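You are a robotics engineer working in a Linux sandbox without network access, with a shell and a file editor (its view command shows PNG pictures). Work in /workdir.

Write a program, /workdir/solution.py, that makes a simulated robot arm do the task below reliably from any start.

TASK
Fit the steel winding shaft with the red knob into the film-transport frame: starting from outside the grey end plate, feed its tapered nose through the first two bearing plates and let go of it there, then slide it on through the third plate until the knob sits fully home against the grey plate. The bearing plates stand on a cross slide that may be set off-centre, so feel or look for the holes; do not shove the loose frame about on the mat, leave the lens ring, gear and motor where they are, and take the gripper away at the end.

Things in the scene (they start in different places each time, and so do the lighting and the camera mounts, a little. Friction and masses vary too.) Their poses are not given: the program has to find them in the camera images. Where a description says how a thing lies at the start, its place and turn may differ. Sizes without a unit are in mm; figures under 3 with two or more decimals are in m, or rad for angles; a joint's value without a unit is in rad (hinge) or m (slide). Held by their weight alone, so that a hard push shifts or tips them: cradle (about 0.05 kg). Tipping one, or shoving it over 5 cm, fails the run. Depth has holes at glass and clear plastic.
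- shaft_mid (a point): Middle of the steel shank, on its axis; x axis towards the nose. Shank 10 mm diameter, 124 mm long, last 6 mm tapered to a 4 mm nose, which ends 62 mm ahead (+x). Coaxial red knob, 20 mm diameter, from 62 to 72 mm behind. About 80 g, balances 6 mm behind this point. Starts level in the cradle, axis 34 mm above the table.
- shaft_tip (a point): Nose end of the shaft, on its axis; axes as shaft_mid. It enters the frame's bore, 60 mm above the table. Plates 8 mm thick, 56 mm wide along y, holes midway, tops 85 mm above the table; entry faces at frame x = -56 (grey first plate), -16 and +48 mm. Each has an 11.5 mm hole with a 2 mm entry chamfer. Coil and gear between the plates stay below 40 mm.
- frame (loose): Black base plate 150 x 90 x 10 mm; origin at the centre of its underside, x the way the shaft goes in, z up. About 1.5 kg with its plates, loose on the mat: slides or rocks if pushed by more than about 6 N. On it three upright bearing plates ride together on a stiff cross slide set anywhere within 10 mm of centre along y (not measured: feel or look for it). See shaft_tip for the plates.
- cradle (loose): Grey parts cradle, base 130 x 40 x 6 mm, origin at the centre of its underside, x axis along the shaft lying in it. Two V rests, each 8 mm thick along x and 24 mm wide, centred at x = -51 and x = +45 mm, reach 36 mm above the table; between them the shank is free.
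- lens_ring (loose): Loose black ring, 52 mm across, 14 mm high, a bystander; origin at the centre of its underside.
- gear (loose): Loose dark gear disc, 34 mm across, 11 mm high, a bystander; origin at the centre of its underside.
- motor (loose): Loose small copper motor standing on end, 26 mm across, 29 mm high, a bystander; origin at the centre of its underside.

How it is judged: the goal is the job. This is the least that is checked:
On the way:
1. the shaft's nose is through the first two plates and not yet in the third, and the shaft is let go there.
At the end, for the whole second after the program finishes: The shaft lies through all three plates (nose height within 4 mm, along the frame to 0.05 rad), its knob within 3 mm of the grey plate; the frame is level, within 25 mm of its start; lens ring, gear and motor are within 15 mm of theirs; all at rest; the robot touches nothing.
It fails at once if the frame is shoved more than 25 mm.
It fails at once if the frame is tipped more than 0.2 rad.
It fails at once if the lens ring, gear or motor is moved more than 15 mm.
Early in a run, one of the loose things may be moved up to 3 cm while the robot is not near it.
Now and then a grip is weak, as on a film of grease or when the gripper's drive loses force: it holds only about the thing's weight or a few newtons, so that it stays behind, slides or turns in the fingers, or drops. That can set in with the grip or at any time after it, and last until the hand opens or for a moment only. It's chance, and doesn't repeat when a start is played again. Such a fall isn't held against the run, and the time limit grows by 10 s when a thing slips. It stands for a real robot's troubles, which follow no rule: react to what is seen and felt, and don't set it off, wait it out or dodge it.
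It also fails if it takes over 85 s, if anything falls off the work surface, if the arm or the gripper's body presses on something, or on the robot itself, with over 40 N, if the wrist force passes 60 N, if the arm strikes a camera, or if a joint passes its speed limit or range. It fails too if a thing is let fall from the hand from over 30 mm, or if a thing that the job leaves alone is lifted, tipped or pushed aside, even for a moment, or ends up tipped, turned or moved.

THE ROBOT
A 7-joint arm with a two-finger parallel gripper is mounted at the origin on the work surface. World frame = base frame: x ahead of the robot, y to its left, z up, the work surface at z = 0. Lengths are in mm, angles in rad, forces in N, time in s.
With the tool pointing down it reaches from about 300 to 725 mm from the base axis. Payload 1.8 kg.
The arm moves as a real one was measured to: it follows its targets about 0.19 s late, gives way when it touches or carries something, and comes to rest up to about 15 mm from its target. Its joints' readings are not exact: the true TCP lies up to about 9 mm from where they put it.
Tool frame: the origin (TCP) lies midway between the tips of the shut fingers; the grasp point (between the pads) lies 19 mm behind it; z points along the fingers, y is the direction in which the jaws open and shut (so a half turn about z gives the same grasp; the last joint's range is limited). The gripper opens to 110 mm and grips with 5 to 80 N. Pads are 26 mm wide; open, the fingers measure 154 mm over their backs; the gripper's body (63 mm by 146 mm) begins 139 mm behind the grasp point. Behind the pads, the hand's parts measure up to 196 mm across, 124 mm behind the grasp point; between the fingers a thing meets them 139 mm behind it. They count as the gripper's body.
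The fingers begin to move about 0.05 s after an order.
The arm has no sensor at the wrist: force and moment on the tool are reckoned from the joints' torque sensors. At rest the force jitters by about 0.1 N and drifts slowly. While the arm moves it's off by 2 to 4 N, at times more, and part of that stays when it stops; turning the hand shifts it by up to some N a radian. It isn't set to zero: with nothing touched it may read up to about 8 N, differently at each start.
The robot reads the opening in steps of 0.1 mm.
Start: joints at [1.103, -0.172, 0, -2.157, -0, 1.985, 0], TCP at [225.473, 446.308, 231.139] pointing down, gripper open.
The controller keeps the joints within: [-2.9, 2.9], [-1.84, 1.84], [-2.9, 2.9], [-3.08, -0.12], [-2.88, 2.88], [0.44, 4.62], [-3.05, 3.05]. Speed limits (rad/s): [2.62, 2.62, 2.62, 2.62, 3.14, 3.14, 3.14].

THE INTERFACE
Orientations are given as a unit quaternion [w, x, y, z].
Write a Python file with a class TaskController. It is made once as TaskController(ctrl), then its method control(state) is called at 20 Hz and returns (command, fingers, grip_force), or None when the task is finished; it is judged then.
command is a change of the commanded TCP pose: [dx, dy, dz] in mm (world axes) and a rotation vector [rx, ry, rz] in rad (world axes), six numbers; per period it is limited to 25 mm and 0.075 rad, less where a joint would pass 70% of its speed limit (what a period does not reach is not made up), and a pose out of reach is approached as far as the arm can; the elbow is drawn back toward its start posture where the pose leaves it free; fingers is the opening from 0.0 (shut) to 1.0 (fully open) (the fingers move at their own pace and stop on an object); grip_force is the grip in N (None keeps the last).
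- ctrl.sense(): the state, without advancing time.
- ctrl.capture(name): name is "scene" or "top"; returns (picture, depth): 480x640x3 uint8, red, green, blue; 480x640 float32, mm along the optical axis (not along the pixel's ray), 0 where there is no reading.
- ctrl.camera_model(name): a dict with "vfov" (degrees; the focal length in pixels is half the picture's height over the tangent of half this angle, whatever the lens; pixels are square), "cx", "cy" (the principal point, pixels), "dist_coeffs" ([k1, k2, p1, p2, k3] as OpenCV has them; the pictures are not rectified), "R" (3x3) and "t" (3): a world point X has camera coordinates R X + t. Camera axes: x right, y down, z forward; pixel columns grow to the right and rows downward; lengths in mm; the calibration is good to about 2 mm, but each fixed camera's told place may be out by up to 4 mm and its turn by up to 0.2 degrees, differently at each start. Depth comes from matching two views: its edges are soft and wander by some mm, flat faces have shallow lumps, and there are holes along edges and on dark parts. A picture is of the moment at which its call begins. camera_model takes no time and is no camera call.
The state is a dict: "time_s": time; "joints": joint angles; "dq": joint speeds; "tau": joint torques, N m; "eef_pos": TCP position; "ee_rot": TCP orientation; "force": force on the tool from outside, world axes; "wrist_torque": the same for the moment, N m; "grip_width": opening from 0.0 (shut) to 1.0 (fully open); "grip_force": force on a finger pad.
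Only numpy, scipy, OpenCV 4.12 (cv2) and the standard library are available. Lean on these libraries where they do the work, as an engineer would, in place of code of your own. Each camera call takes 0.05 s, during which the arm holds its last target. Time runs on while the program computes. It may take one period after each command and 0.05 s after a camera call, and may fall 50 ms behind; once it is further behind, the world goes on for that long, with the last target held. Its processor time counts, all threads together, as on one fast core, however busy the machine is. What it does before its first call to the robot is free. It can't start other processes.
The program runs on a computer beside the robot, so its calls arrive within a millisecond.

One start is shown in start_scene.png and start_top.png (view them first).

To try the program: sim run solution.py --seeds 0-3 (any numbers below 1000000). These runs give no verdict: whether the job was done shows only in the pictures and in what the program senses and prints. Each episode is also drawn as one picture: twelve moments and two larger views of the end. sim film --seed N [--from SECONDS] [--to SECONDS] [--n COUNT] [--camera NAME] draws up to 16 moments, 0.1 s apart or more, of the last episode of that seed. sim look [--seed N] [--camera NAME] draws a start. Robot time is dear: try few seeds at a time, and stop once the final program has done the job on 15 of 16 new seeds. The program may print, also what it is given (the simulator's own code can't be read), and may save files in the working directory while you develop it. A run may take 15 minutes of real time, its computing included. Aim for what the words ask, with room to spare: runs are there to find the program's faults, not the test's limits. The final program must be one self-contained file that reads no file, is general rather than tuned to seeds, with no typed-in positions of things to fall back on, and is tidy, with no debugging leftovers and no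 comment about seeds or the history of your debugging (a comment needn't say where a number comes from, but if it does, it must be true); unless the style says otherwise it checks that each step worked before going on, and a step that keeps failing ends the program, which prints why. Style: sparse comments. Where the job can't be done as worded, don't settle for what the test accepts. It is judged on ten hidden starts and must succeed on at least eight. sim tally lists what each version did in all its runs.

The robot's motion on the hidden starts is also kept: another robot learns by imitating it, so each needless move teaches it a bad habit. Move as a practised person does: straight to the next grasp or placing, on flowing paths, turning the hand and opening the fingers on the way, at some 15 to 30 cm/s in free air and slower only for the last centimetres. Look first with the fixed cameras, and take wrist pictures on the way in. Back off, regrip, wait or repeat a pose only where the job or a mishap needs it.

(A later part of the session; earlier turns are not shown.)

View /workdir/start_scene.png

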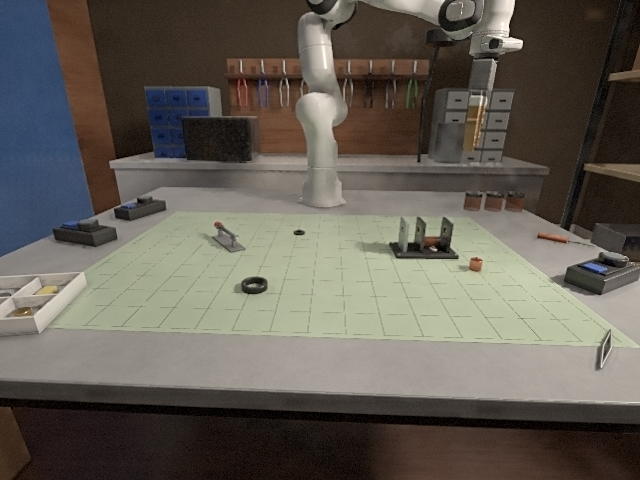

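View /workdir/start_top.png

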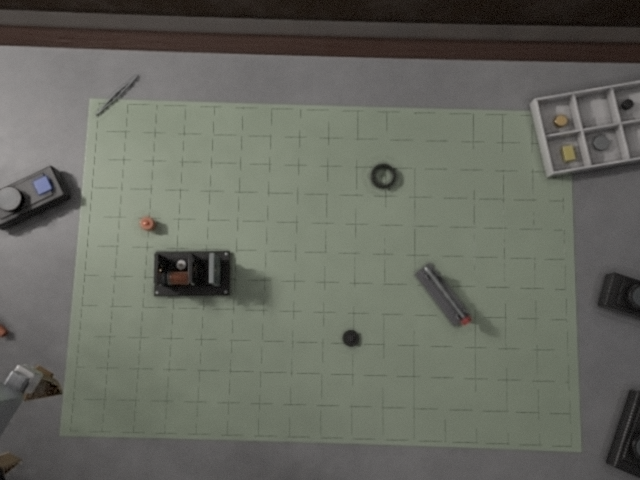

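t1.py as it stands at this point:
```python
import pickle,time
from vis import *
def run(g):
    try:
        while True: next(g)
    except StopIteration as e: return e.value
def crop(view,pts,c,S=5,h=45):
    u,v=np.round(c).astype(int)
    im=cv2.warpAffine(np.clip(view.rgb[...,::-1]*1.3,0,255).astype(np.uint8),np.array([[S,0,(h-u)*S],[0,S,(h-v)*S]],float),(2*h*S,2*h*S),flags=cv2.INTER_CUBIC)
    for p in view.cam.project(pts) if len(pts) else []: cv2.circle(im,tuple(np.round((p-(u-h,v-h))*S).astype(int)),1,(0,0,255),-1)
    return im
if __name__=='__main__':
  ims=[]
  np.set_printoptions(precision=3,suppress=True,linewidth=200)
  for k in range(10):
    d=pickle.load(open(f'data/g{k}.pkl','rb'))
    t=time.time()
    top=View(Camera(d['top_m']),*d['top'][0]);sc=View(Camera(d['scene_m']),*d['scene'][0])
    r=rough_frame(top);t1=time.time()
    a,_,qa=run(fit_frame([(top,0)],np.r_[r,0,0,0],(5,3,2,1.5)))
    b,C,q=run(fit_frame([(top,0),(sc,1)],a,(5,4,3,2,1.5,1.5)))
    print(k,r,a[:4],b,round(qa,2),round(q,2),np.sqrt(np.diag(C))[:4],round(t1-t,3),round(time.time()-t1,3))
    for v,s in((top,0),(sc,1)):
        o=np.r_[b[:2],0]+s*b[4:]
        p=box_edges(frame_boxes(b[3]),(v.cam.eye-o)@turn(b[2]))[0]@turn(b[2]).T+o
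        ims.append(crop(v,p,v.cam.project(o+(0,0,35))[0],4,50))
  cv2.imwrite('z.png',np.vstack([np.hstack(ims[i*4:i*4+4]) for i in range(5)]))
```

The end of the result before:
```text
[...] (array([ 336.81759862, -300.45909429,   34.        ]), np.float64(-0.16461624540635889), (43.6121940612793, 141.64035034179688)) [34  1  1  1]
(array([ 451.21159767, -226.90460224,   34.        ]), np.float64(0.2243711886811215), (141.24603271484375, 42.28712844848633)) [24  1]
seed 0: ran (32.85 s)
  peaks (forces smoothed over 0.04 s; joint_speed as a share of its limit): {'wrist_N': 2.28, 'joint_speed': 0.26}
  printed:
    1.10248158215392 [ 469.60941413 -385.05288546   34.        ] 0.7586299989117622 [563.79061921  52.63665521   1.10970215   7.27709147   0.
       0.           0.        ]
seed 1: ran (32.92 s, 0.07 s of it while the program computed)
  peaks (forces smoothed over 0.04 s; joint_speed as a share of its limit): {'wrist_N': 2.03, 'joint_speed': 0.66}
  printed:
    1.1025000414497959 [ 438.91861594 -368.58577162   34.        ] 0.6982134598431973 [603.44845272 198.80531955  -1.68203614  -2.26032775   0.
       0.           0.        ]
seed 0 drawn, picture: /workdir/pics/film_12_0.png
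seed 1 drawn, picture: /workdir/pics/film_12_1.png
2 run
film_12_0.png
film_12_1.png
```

```bash
cd /workdir; ls data; cat > t3.py <<'E'
from t1 import *
import sys
np.set_printoptions(precision=2,suppress=True,linewidth=200)
for k in map(int,sys.argv[1:]):
    d=pickle.load(open(f'data/e{k}.pkl','rb'))
    R={'top':[],'scene':[]}
    for tag,n,st,p in d['pics']:
        if tag in('start','hover','end','lift','down'):continue
        v=View(Camera(d['m'][n]),*p)
        im=crop(v,[st['eef_pos']],v.cam.project(st['eef_pos']+(0,0,30))[0],4,80)
        cv2.putText(im,tag,(5,20),0,.7,(0,255,255),2);R[n].append(im)
    cv2.imwrite(f'z{k}.png',np.vstack([np.hstack(R[n][i:i+3]) for i in(0,3) for n in R][:3]+[np.hstack(R['scene'][3:]+[0*im]*(6-len(R['scene'])))]) if len(R['top'])==6 else np.vstack([np.hstack((R[n]+[0*im])[i:i+3]) for i in(0,3) for n in R]))
    if k==0:
      for i,(st,p,q,o) in enumerate(d['log']):
        if i%6==0 or (i>470 and i%2==0):
          print(round(st['time_s'],2),p,st['eef_pos']-p,1000*(Rotation.from_quat(st['ee_rot'],scalar_first=True)*Rotation.from_quat(q).inv()).as_rotvec(),st['force'],round(st['grip_width']*110,1),round(st['grip_force'],1))
E
python3 t3.py 0 1
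```

View /workdir/z0.png

View /workdir/z1.png

View /workdir/pics/film_12_0.png

```text
e0.pkl
e1.pkl
g0.pkl
g1.pkl
g2.pkl
g3.pkl
g4.pkl
g5.pkl
g6.pkl
g7.pkl
g8.pkl
g9.pkl
0.0 [225.98 446.64 231.95] [-0.03  0.07  0.  ] [ 1.76 -0.79  0.03] [ 2.1   2.44 -3.98] 109.9 0.0
0.4 [235.02 428.61 230.66] [-8.41 17.77  1.29] [ 1.9  -0.57  5.45] [ 1.65  2.2  -3.59] 109.9 0.0
0.7 [270.24 358.4  225.64] [-27.79  69.24   2.51] [-3.34  8.12 10.52] [-0.04  5.   -5.04] 109.9 0.0
1.0 [327.49 244.26 217.47] [-35.74 101.15   5.14] [-13.65  13.86  16.61] [ 0.95  4.67 -5.01] 109.9 0.0
1.3 [388.34 122.94 208.79] [-34.58  94.58   7.84] [-11.34  16.52  12.24] [ 1.55  3.44 -4.08] 109.9 0.0
1.6 [432.32  35.26 202.52] [-30.32  61.84   6.73] [ 3.88 16.42  2.26] [ 3.49  3.57 -5.38] 109.9 0.0
1.9 [449.16   1.68 200.12] [-19.    22.35   3.21] [16.14  5.36 -8.33] [ 3.07  1.65 -4.69] 109.9 0.0
2.2 [450.   0. 200.] [-6.08 -2.8   0.48] [-6.07  5.37 -9.59] [ 2.3   3.66 -5.2 ] 109.9 0.0
2.5 [450.   0. 200.] [-5.14 -2.07 -0.13] [-12.68   8.07  -6.42] [ 1.65  2.93 -5.56] 109.9 0.0
2.8 [450.   0. 200.] [-5.23 -2.42  0.37] [-12.98   8.04  -6.56] [ 2.18  2.66 -5.62] 109.9 0.0
3.1 [450.01  -0.05 199.98] [-5.22 -2.57  0.46] [-13.33   8.31  -6.71] [ 2.52  2.85 -5.6 ] 109.9 0.0
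3.5 [452.18 -14.29 195.62] [-7.15 10.59  4.48] [-13.91   8.6   -0.22] [ 1.6   3.96 -4.63] 109.9 0.0
3.8 [460.62 -69.73 178.65] [-11.65  44.92  16.19] [-15.16   5.78  17.15] [ 2.17  3.49 -3.75] 109.9 0.0
4.1 [ 474.35 -159.85  151.05] [-17.22  72.48  24.68] [-11.74   1.51  30.06] [ 2.61  3.37 -4.44] 109.9 0.0
4.4 [ 488.94 -255.65  121.72] [-20.76  76.84  27.84] [-2.73 -3.06 28.49] [ 2.71  2.79 -4.94] 109.9 0.0
4.7 [ 499.48 -324.88  100.52] [-19.29  56.47  22.56] [-0.83  0.03 15.98] [ 3.39  3.02 -3.16] 109.9 0.0
5.0 [ 503.52 -351.39   92.41] [-13.36  19.18   9.23] [-9.36  8.24 -0.15] [ 2.53  1.72 -5.14] 109.9 0.0
5.3 [ 503.72 -352.72   92.  ] [-5.88  0.2  -0.22] [-13.44  10.45  -7.09] [ 3.49  2.26 -4.5 ] 109.9 0.0
5.6 [ 503.72 -352.72   92.  ] [-1.02  2.18 -0.61] [-5.07  2.44 -4.12] [ 2.62  1.59 -4.53] 109.9 0.0
5.9 [ 503.72 -352.72   92.  ] [ 0.77  3.79 -1.54] [ 4.29 -3.08 -4.51] [ 3.19  1.35 -4.39] 109.9 0.0
6.2 [ 503.53 -353.23   92.27] [ 1.74  4.74 -2.52] [ 8.5  -4.86 -0.38] [ 3.7   1.93 -4.76] 109.9 0.0
6.6 [ 502.37 -355.82   94.04] [ 2.98  5.87 -4.3 ] [ 8.83 -5.39  4.61] [ 3.66  2.39 -4.39] 56.4 0.0
6.9 [ 501.31 -356.31   95.25] [ 3.71  2.9  -4.61] [ 7.33 -7.06  6.21] [ 2.93  3.75 -4.34] 55.0 0.0
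7.2 [ 500.46 -355.31   96.25] [ 4.39  1.1  -5.8 ] [ 7.46 -6.79  8.83] [ 2.95  4.13 -4.79] 55.0 0.0
7.5 [ 499.49 -354.46   97.25] [ 5.81  0.68 -6.22] [ 7.02 -7.13  9.37] [ 3.81  2.95 -5.1 ] 55.0 0.0
7.9 [ 499.49 -354.46   85.83] [6.2  0.48 6.5 ] [ 6.25 -8.81  9.26] [ 4.59  3.72 -5.65] 55.0 0.0
8.2 [ 499.49 -354.46   49.47] [ 3.09  3.39 34.59] [13.45 -3.1   8.68] [ 3.86  1.86 -2.18] 55.0 0.0
8.5 [ 499.49 -354.46   27.85] [ 0.69  3.86 18.46] [12.6   2.47  8.18] [ 4.53  2.97 -4.08] 55.0 0.0
8.8 [ 499.49 -354.46   27.25] [ 0.11  4.45 -0.57] [15.83  7.19  8.33] [ 3.93  2.13 -4.16] 55.0 0.0
9.1 [ 501.29 -355.67   25.05] [-1.28  5.46  1.5 ] [16.01  5.54  8.37] [ 3.13  2.04 -3.76] 55.0 0.0
9.4 [ 503.75 -357.47   21.81] [-3.2   7.23  4.63] [15.87  4.17  8.46] [ 3.35  2.01 -3.56] 55.0 0.0
9.7 [ 505.83 -359.14   19.36] [-4.86  8.59  4.77] [15.61  3.54  8.54] [ 3.1   0.74 -3.52] 55.0 0.0
10.0 [ 507.28 -360.22   19.  ] [-4.79  8.37  2.72] [15.54  3.88  8.61] [ 2.79  0.33 -2.76] 55.0 0.0
10.4 [ 507.46 -360.33   19.18] [-2.89  6.92  2.4 ] [14.19  2.22  8.52] [ 3.25  1.7  -3.24] 46.0 0.0
10.7 [ 507.46 -360.33   19.18] [-2.08  6.2   2.52] [12.64  0.73  8.46] [ 2.32  2.13 -2.18] 6.7 30.0
11.0 [ 507.46 -360.33   19.18] [-2.07  6.19  2.49] [12.62  0.82  8.5 ] [ 2.11  2.36 -1.87] 6.7 30.0
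11.3 [ 507.46 -360.33   19.3 ] [-2.05  6.19  2.37] [12.62  0.87  8.48] [ 1.7   2.37 -1.54] 6.7 30.0
11.7 [ 507.46 -360.33   42.7 ] [ -1.66   5.92 -20.7 ] [12.03  0.33  8.82] [ 2.42  2.09 -4.86] 6.7 29.9
12.0 [ 507.46 -360.33   95.66] [  5.95   0.96 -54.35] [  4.05 -10.38   9.73] [ 3.65  1.41 -8.23] 6.7 29.9
12.3 [ 507.46 -360.33  119.07] [  8.87  -0.33 -21.12] [  2.84 -16.94  10.04] [ 3.11  2.73 -5.41] 6.7 29.9
12.6 [ 507.46 -360.33  119.18] [ 8.16  0.07 -1.8 ] [  0.28 -21.68   9.93] [ 5.28  2.4  -6.26] 6.7 29.9
12.9 [ 507.46 -360.32  119.18] [ 7.66  0.36 -2.  ] [  1.05 -20.14   9.99] [ 5.14  2.59 -5.91] 6.7 29.9
13.3 [ 507.16 -356.75  119.43] [ 8.04 -3.08 -2.25] [  1.12 -20.11   5.76] [ 4.85  1.76 -6.16] 6.7 29.9
13.6 [ 505.83 -341.    120.53] [ 11.1  -15.03  -3.98] [  2.72 -19.04  -7.46] [ 3.5   1.04 -4.73] 6.7 29.9
13.9 [ 503.24 -310.12  122.68] [ 13.61 -28.86  -8.88] [ 12.03 -11.06 -24.38] [ 2.28  2.46 -4.89] 6.7 29.9
14.2 [ 499.59 -266.66  125.7 ] [ 13.68 -36.71  -8.57] [ 20.46  -0.85 -37.51] [ 2.65  0.94 -5.77] 6.7 29.9
14.5 [ 495.4  -216.78  129.18] [ 12.17 -37.68  -7.57] [ 27.35  11.33 -43.33] [ 2.48  2.3  -4.25] 6.7 29.9
14.8 [ 491.31 -168.21  132.56] [ 10.93 -34.95  -7.09] [ 26.14  16.27 -40.53] [ 2.81  1.21 -5.06] 6.7 29.9
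15.1 [ 487.97 -128.41  135.33] [  8.36 -27.85  -6.22] [ 20.23  20.26 -29.2 ] [ 1.49  2.58 -4.84] 6.7 29.9
15.4 [ 485.79 -102.51  137.14] [  5.37 -18.14  -5.03] [ 13.23  22.47 -13.11] [ 1.21  2.06 -6.31] 6.7 29.9
15.7 [484.87 -91.48 137.9 ] [ 2.98 -8.23 -3.99] [ 8.68 22.95  2.54] [ 3.05  3.44 -4.96] 6.7 29.9
16.0 [484.75 -90.1  138.  ] [ 1.86 -1.51 -3.45] [ 6.98 22.62 12.28] [ 1.08  3.49 -5.44] 6.7 29.9
16.3 [484.75 -90.1  138.  ] [ 1.74 -0.49 -3.51] [ 7.26 22.38 13.24] [ 1.05  3.06 -5.6 ] 6.7 29.9
16.7 [484.75 -90.1  135.6 ] [ 1.74 -0.53 -1.07] [ 8.23 22.08 12.74] [ 0.73  3.41 -5.57] 6.7 29.9
17.0 [484.75 -90.1  101.38] [ 1.85 -0.41 28.92] [ 7.3  15.28 11.95] [ 1.88  1.8  -3.92] 6.7 29.9
17.3 [484.75 -90.1   57.32] [-0.29  1.01 37.92] [8.63 4.03 9.22] [ 1.58  3.13 -4.39] 6.7 29.9
17.6 [484.75 -90.1   48.  ] [-2.82  2.93  3.97] [16.59 12.67  6.77] [ 0.36  3.05 -7.62] 6.7 29.9
17.9 [484.75 -90.1   48.  ] [-2.68  3.13 -2.88] [17.68 15.2   6.67] [ 0.4   4.23 -5.09] 6.7 29.9
18.2 [485.66 -91.24  49.03] [-3.46  4.27 -3.9 ] [17.13 14.92  6.9 ] [ 0.7   4.02 -5.  ] 6.7 29.9
18.5 [487.53 -93.06  51.07] [-5.24  4.8  -5.75] [16.54 14.52  4.65] [ 1.08  3.11 -4.38] 6.7 29.9
18.8 [488.25 -93.55  52.23] [-3.29  3.47 -4.99] [15.18  9.71  2.31] [ 0.37  3.6  -6.04] 6.7 29.9
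19.1 [487.48 -93.35  52.35] [-1.44  2.93 -4.39] [14.48  7.94  2.25] [ 1.57  2.48 -6.05] 6.7 29.9
19.5 [486.84 -93.2   52.37] [-0.8   2.75 -4.41] [14.1   8.01  2.44] [ 1.34  2.61 -6.19] 6.7 29.9
19.8 [485.99 -92.77  52.37] [ 0.03  2.32 -4.42] [13.92  8.09  2.53] [ 1.56  2.92 -5.94] 6.7 29.9
20.1 [483.73 -91.65  52.37] [ 2.33  1.46 -4.43] [13.72  8.16  3.16] [ 1.47  3.05 -5.69] 6.7 29.9
20.4 [481.2  -90.4   52.37] [ 4.98  0.82 -4.42] [13.53  8.17  4.54] [ 1.49  2.31 -5.62] 6.7 29.9
20.7 [479.84 -89.72  52.37] [ 5.75  0.87 -4.9 ] [13.59  9.4   5.86] [ 2.66  2.56 -5.93] 6.7 29.9
21.0 [479.7  -89.65  52.37] [ 4.76  1.22 -5.51] [13.73 11.12  6.37] [ 2.03  2.64 -5.22] 6.7 29.9
21.3 [479.7  -89.65  52.37] [ 4.65  1.18 -5.37] [13.49 10.98  6.39] [ 1.96  2.95 -5.14] 6.7 29.9
21.6 [479.84 -89.72  52.37] [ 4.52  1.23 -5.35] [13.35 10.97  6.42] [ 2.17  2.85 -5.06] 6.7 29.9
21.9 [481.2  -90.4   52.37] [ 3.13  1.78 -5.35] [13.22 10.99  6.22] [ 2.11  3.12 -5.08] 6.7 29.9
22.2 [483.73 -91.65  52.37] [ 0.5   2.54 -5.37] [13.09 11.05  5.26] [ 1.96  3.33 -5.21] 6.7 29.9
22.5 [485.99 -92.77  52.37] [-1.88  2.95 -5.35] [12.96 11.04  3.87] [ 2.15  3.89 -5.22] 6.7 29.9
22.8 [486.84 -93.2   52.37] [-2.73  2.8  -5.29] [12.81 10.89  2.82] [ 2.33  4.05 -5.59] 6.7 29.9
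23.1 [486.86 -93.21  52.37] [-2.29  2.56 -4.96] [12.56 10.06  2.57] [ 2.01  3.3  -5.16] 6.7 29.9
23.4 [486.86 -93.21  52.37] [-2.28  2.58 -4.96] [12.51 10.07  2.63] [ 1.96  3.29 -5.25] 6.7 29.9
23.7 [486.86 -93.21  52.84] [-2.27  2.56 -5.41] [12.44 10.06  2.65] [ 1.93  3.18 -5.05] 6.7 29.9
24.0 [486.86 -93.21  54.91] [-1.82  2.48 -7.19] [12.24  9.32  2.68] [ 1.5   3.14 -6.  ] 6.7 29.9
24.3 [486.86 -93.21  57.83] [-0.24  2.19 -9.05] [11.69  6.67  2.72] [ 2.16  2.39 -6.13] 6.7 29.9
24.5 [486.86 -93.21  59.4 ] [ 0.98  1.98 -9.36] [11.09  3.9   2.83] [ 0.89  2.48 -5.8 ] 6.7 29.9
24.6 [486.86 -93.21  59.91] [ 1.5   1.88 -9.08] [10.76  2.29  2.83] [ 1.19  3.61 -5.38] 6.7 29.9
24.7 [486.86 -93.21  60.22] [ 1.91  1.78 -8.63] [10.42  0.81  2.86] [ 0.22  3.68 -5.56] 6.7 29.9
24.8 [486.86 -93.21  60.35] [ 2.27  1.74 -8.13] [10.15 -0.43  2.92] [ 0.1   4.28 -5.39] 6.7 29.9
24.9 [486.86 -93.21  60.37] [ 2.51  1.68 -7.71] [ 9.94 -1.29  2.94] [-0.1   3.48 -5.62] 6.7 29.9
25.0 [486.86 -93.21  60.37] [ 2.62  1.67 -7.51] [ 9.86 -1.68  2.96] [ 0.19  3.45 -5.76] 6.7 29.9
25.1 [486.86 -93.21  60.37] [ 2.66  1.65 -7.44] [ 9.81 -1.82  2.94] [ 0.12  3.24 -5.87] 6.7 29.9
25.2 [486.86 -93.21  60.37] [ 2.64  1.65 -7.45] [ 9.81 -1.77  2.94] [ 0.21  3.42 -5.97] 6.7 29.9
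25.3 [486.86 -93.21  60.37] [ 2.66  1.65 -7.45] [ 9.81 -1.8   2.95] [ 0.24  3.33 -5.97] 6.7 29.9
25.4 [486.86 -93.21  60.37] [ 2.64  1.65 -7.45] [ 9.8  -1.78  2.94] [ 0.29  3.22 -5.91] 6.7 29.9
25.5 [486.86 -93.21  60.35] [ 2.65  1.65 -7.42] [ 9.78 -1.8   2.96] [ 0.19  3.5  -5.88] 6.7 29.9
25.6 [486.86 -93.21  60.22] [ 2.65  1.65 -7.3 ] [ 9.78 -1.78  2.97] [ 0.2   3.24 -5.86] 6.7 29.9
25.7 [486.86 -93.21  59.91] [ 2.66  1.62 -6.98] [ 9.76 -1.82  2.95] [ 0.21  3.27 -5.71] 6.7 29.9
25.8 [486.86 -93.21  59.4 ] [ 2.65  1.64 -6.46] [ 9.78 -1.82  2.92] [ 0.08  3.3  -5.81] 6.7 29.9
25.9 [486.86 -93.21  58.69] [ 2.65  1.63 -5.77] [ 9.75 -1.79  2.92] [ 0.19  3.43 -5.72] 6.7 29.9
26.0 [486.86 -93.21  57.83] [ 2.63  1.62 -4.93] [ 9.75 -1.75  2.91] [ 0.34  3.36 -5.71] 6.7 29.9
26.1 [486.86 -93.21  56.87] [ 2.65  1.61 -3.95] [ 9.75 -1.78  2.87] [ 0.22  3.28 -5.49] 6.7 29.9
26.2 [486.86 -93.21  55.87] [ 2.64  1.6  -2.95] [ 9.74 -1.79  2.84] [ 0.09  3.16 -5.66] 6.7 29.9
26.3 [486.86 -93.21  54.91] [ 2.64  1.59 -1.99] [ 9.73 -1.78  2.87] [ 0.29  3.27 -5.89] 6.7 29.9
26.4 [486.86 -93.21  54.05] [ 2.64  1.57 -1.12] [ 9.73 -1.79  2.8 ] [ 0.1   3.23 -5.76] 6.7 29.9
26.5 [486.86 -93.21  53.35] [ 2.63  1.55 -0.43] [ 9.72 -1.79  2.77] [ 0.07  3.12 -5.59] 6.7 29.9
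26.6 [486.86 -93.21  52.84] [2.63 1.53 0.08] [ 9.71 -1.77  2.77] [ 0.03  2.98 -5.78] 6.7 29.9
26.7 [486.86 -93.21  52.53] [2.64 1.53 0.41] [ 9.71 -1.8   2.75] [ 0.12  3.12 -5.79] 6.7 29.9
26.8 [486.86 -93.21  52.39] [2.64 1.51 0.54] [ 9.69 -1.81  2.72] [ 0.13  2.89 -5.87] 6.7 29.9
26.9 [486.86 -93.21  52.37] [2.61 1.52 0.52] [ 9.71 -1.72  2.74] [-0.02  2.77 -5.67] 6.7 29.9
27.0 [486.86 -93.21  52.37] [2.58 1.51 0.46] [ 9.72 -1.6   2.7 ] [-0.01  3.24 -5.66] 6.7 29.9
27.1 [486.86 -93.21  52.37] [2.54 1.53 0.38] [ 9.75 -1.45  2.73] [ 0.44  3.07 -5.95] 6.7 29.9
27.2 [486.86 -93.21  52.37] [2.5  1.52 0.34] [ 9.77 -1.33  2.69] [ 0.34  3.03 -5.84] 6.7 29.9
27.3 [486.86 -93.21  52.37] [2.5  1.52 0.33] [ 9.76 -1.34  2.71] [ 0.55  3.14 -5.89] 6.7 29.9
27.4 [486.86 -93.21  52.37] [2.5  1.52 0.33] [ 9.75 -1.33  2.71] [ 0.6  3.1 -5.9] 6.7 29.9
27.5 [486.85 -93.23  52.37] [2.51 1.55 0.34] [ 9.75 -1.35  2.72] [ 0.58  3.24 -5.96] 6.7 29.9
27.6 [486.79 -93.35  52.37] [2.58 1.67 0.33] [ 9.75 -1.36  2.74] [ 0.55  3.09 -5.87] 6.7 29.9
27.7 [486.66 -93.62  52.37] [2.71 1.93 0.33] [ 9.75 -1.34  2.69] [ 0.55  3.09 -5.91] 6.7 29.9
27.8 [486.43 -94.08  52.37] [2.92 2.31 0.33] [ 9.73 -1.34  2.57] [ 0.32  3.05 -5.78] 6.7 29.9
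27.9 [486.11 -94.71  52.37] [3.19 2.75 0.31] [ 9.73 -1.3   2.16] [ 0.27  3.42 -5.74] 6.7 29.9
28.0 [485.73 -95.48  52.37] [3.53 3.2  0.33] [ 9.67 -1.34  1.53] [-0.03  3.29 -5.67] 6.7 29.9
28.1 [485.3  -96.34  52.37] [3.86 3.59 0.33] [ 9.61 -1.32  0.61] [ 0.61  3.4  -5.28] 6.7 29.9
28.2 [484.86 -97.24  52.37] [4.15 3.86 0.3 ] [ 9.57 -1.25 -0.66] [ 0.48  3.57 -6.11] 6.7 29.9
28.3 [484.43 -98.1   52.37] [4.31 4.06 0.21] [ 9.52 -1.02 -1.99] [ 0.77  3.86 -5.53] 6.7 29.9
28.4 [484.05 -98.87  52.37] [4.34 4.13 0.06] [ 9.51 -0.64 -3.46] [ 1.64  3.77 -5.08] 6.7 29.9
28.5 [483.74 -99.5   52.37] [ 4.29  4.1  -0.08] [ 9.5  -0.27 -4.87] [ 1.97  3.48 -5.33] 6.7 29.9
28.6 [483.51 -99.96  52.37] [ 4.18  3.95 -0.24] [ 9.5   0.11 -6.18] [ 2.41  3.63 -5.64] 6.7 29.9
28.7 [ 483.37 -100.23   52.37] [ 4.04  3.72 -0.35] [ 9.5   0.39 -7.24] [ 2.75  4.12 -5.41] 6.7 29.9
28.8 [ 483.31 -100.35   52.37] [ 3.88  3.49 -0.44] [ 9.49  0.64 -7.98] [ 2.75  4.55 -5.33] 6.7 29.9
28.9 [ 483.3  -100.37   52.37] [ 3.76  3.29 -0.5 ] [ 9.5   0.78 -8.49] [ 2.27  4.33 -5.2 ] 6.7 29.9
29.0 [ 483.3  -100.37   52.37] [ 3.7   3.2  -0.53] [ 9.5   0.87 -8.65] [ 2.47  4.3  -5.19] 6.7 29.9
29.1 [ 483.3  -100.37   52.37] [ 3.7   3.2  -0.53] [ 9.5   0.87 -8.68] [ 2.18  4.28 -5.15] 6.7 29.9
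29.2 [ 483.3  -100.37   52.37] [ 3.68  3.18 -0.53] [ 9.51  0.89 -8.71] [ 2.35  4.23 -5.1 ] 6.7 29.9
29.3 [ 483.3  -100.37   52.37] [ 3.69  3.2  -0.54] [ 9.5   0.89 -8.66] [ 2.45  4.34 -5.4 ] 6.7 29.9
29.4 [ 483.3  -100.37   52.37] [ 3.69  3.2  -0.54] [ 9.51  0.89 -8.67] [ 2.39  4.24 -5.22] 6.7 29.9
29.5 [ 483.31 -100.35   52.37] [ 3.68  3.18 -0.53] [ 9.51  0.88 -8.65] [ 2.34  4.42 -5.15] 6.7 29.9
29.6 [ 483.37 -100.23   52.37] [ 3.62  3.05 -0.53] [ 9.5   0.87 -8.68] [ 2.35  4.21 -5.28] 6.7 29.9
29.7 [483.51 -99.96  52.37] [ 3.5   2.78 -0.52] [ 9.49  0.84 -8.66] [ 2.4   4.25 -5.43] 6.7 29.9
29.8 [483.74 -99.5   52.37] [ 3.25  2.32 -0.54] [ 9.5   0.89 -8.68] [ 2.22  4.25 -5.2 ] 6.7 29.9
29.9 [484.05 -98.87  52.37] [ 2.94  1.69 -0.54] [ 9.5   0.89 -8.67] [ 2.26  4.42 -5.34] 6.7 29.9
30.0 [484.43 -98.1   52.37] [ 2.56  0.92 -0.53] [ 9.5   0.87 -8.69] [ 2.3   4.34 -5.33] 6.7 29.9
30.1 [484.86 -97.24  52.37] [ 2.14  0.06 -0.53] [ 9.51  0.87 -8.69] [ 2.38  4.29 -5.2 ] 6.7 29.9
30.2 [485.3  -96.34  52.37] [ 1.7  -0.82 -0.52] [ 9.49  0.86 -8.65] [ 2.27  4.32 -5.41] 6.7 29.9
30.3 [485.73 -95.48  52.37] [ 1.32 -1.43 -0.53] [ 9.5   0.87 -8.12] [ 2.43  3.98 -5.19] 6.7 29.9
30.4 [486.11 -94.71  52.37] [ 1.05 -1.61 -0.53] [ 9.5   0.88 -6.92] [ 2.72  3.76 -5.53] 6.7 29.9
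30.5 [486.43 -94.08  52.37] [ 0.89 -1.46 -0.53] [ 9.51  0.89 -5.33] [ 3.01  3.37 -5.36] 6.7 29.9
30.6 [486.66 -93.62  52.37] [ 0.81 -1.14 -0.54] [ 9.52  0.91 -3.74] [ 2.88  2.89 -4.9 ] 6.7 29.9
30.7 [486.79 -93.35  52.37] [ 0.79 -0.8  -0.53] [ 9.49  0.9  -2.44] [ 2.62  2.95 -4.8 ] 6.7 29.9
30.8 [486.85 -93.23  52.37] [ 0.82 -0.44 -0.54] [ 9.5   0.93 -1.46] [ 2.24  2.8  -4.62] 6.7 29.9
30.9 [486.86 -93.21  52.37] [ 0.87 -0.19 -0.54] [ 9.5   0.93 -0.9 ] [ 2.15  2.62 -4.02] 6.7 29.9
31.0 [486.86 -93.21  52.37] [ 0.9  -0.04 -0.54] [ 9.49  0.91 -0.59] [ 2.03  2.38 -4.09] 6.7 29.9
31.1 [486.86 -93.21  52.37] [ 0.9  -0.01 -0.54] [ 9.51  0.92 -0.55] [ 1.99  2.49 -4.01] 6.7 29.9
31.2 [486.86 -93.21  52.37] [ 0.9  -0.01 -0.54] [ 9.5   0.92 -0.55] [ 2.14  2.47 -4.13] 6.7 29.9
31.3 [486.86 -93.21  52.37] [ 0.9  -0.01 -0.54] [ 9.51  0.93 -0.56] [ 2.01  2.42 -4.03] 6.7 29.9
31.4 [486.86 -93.21  52.37] [ 0.9  -0.01 -0.54] [ 9.5   0.93 -0.55] [ 2.14  2.42 -4.2 ] 6.7 29.9
```

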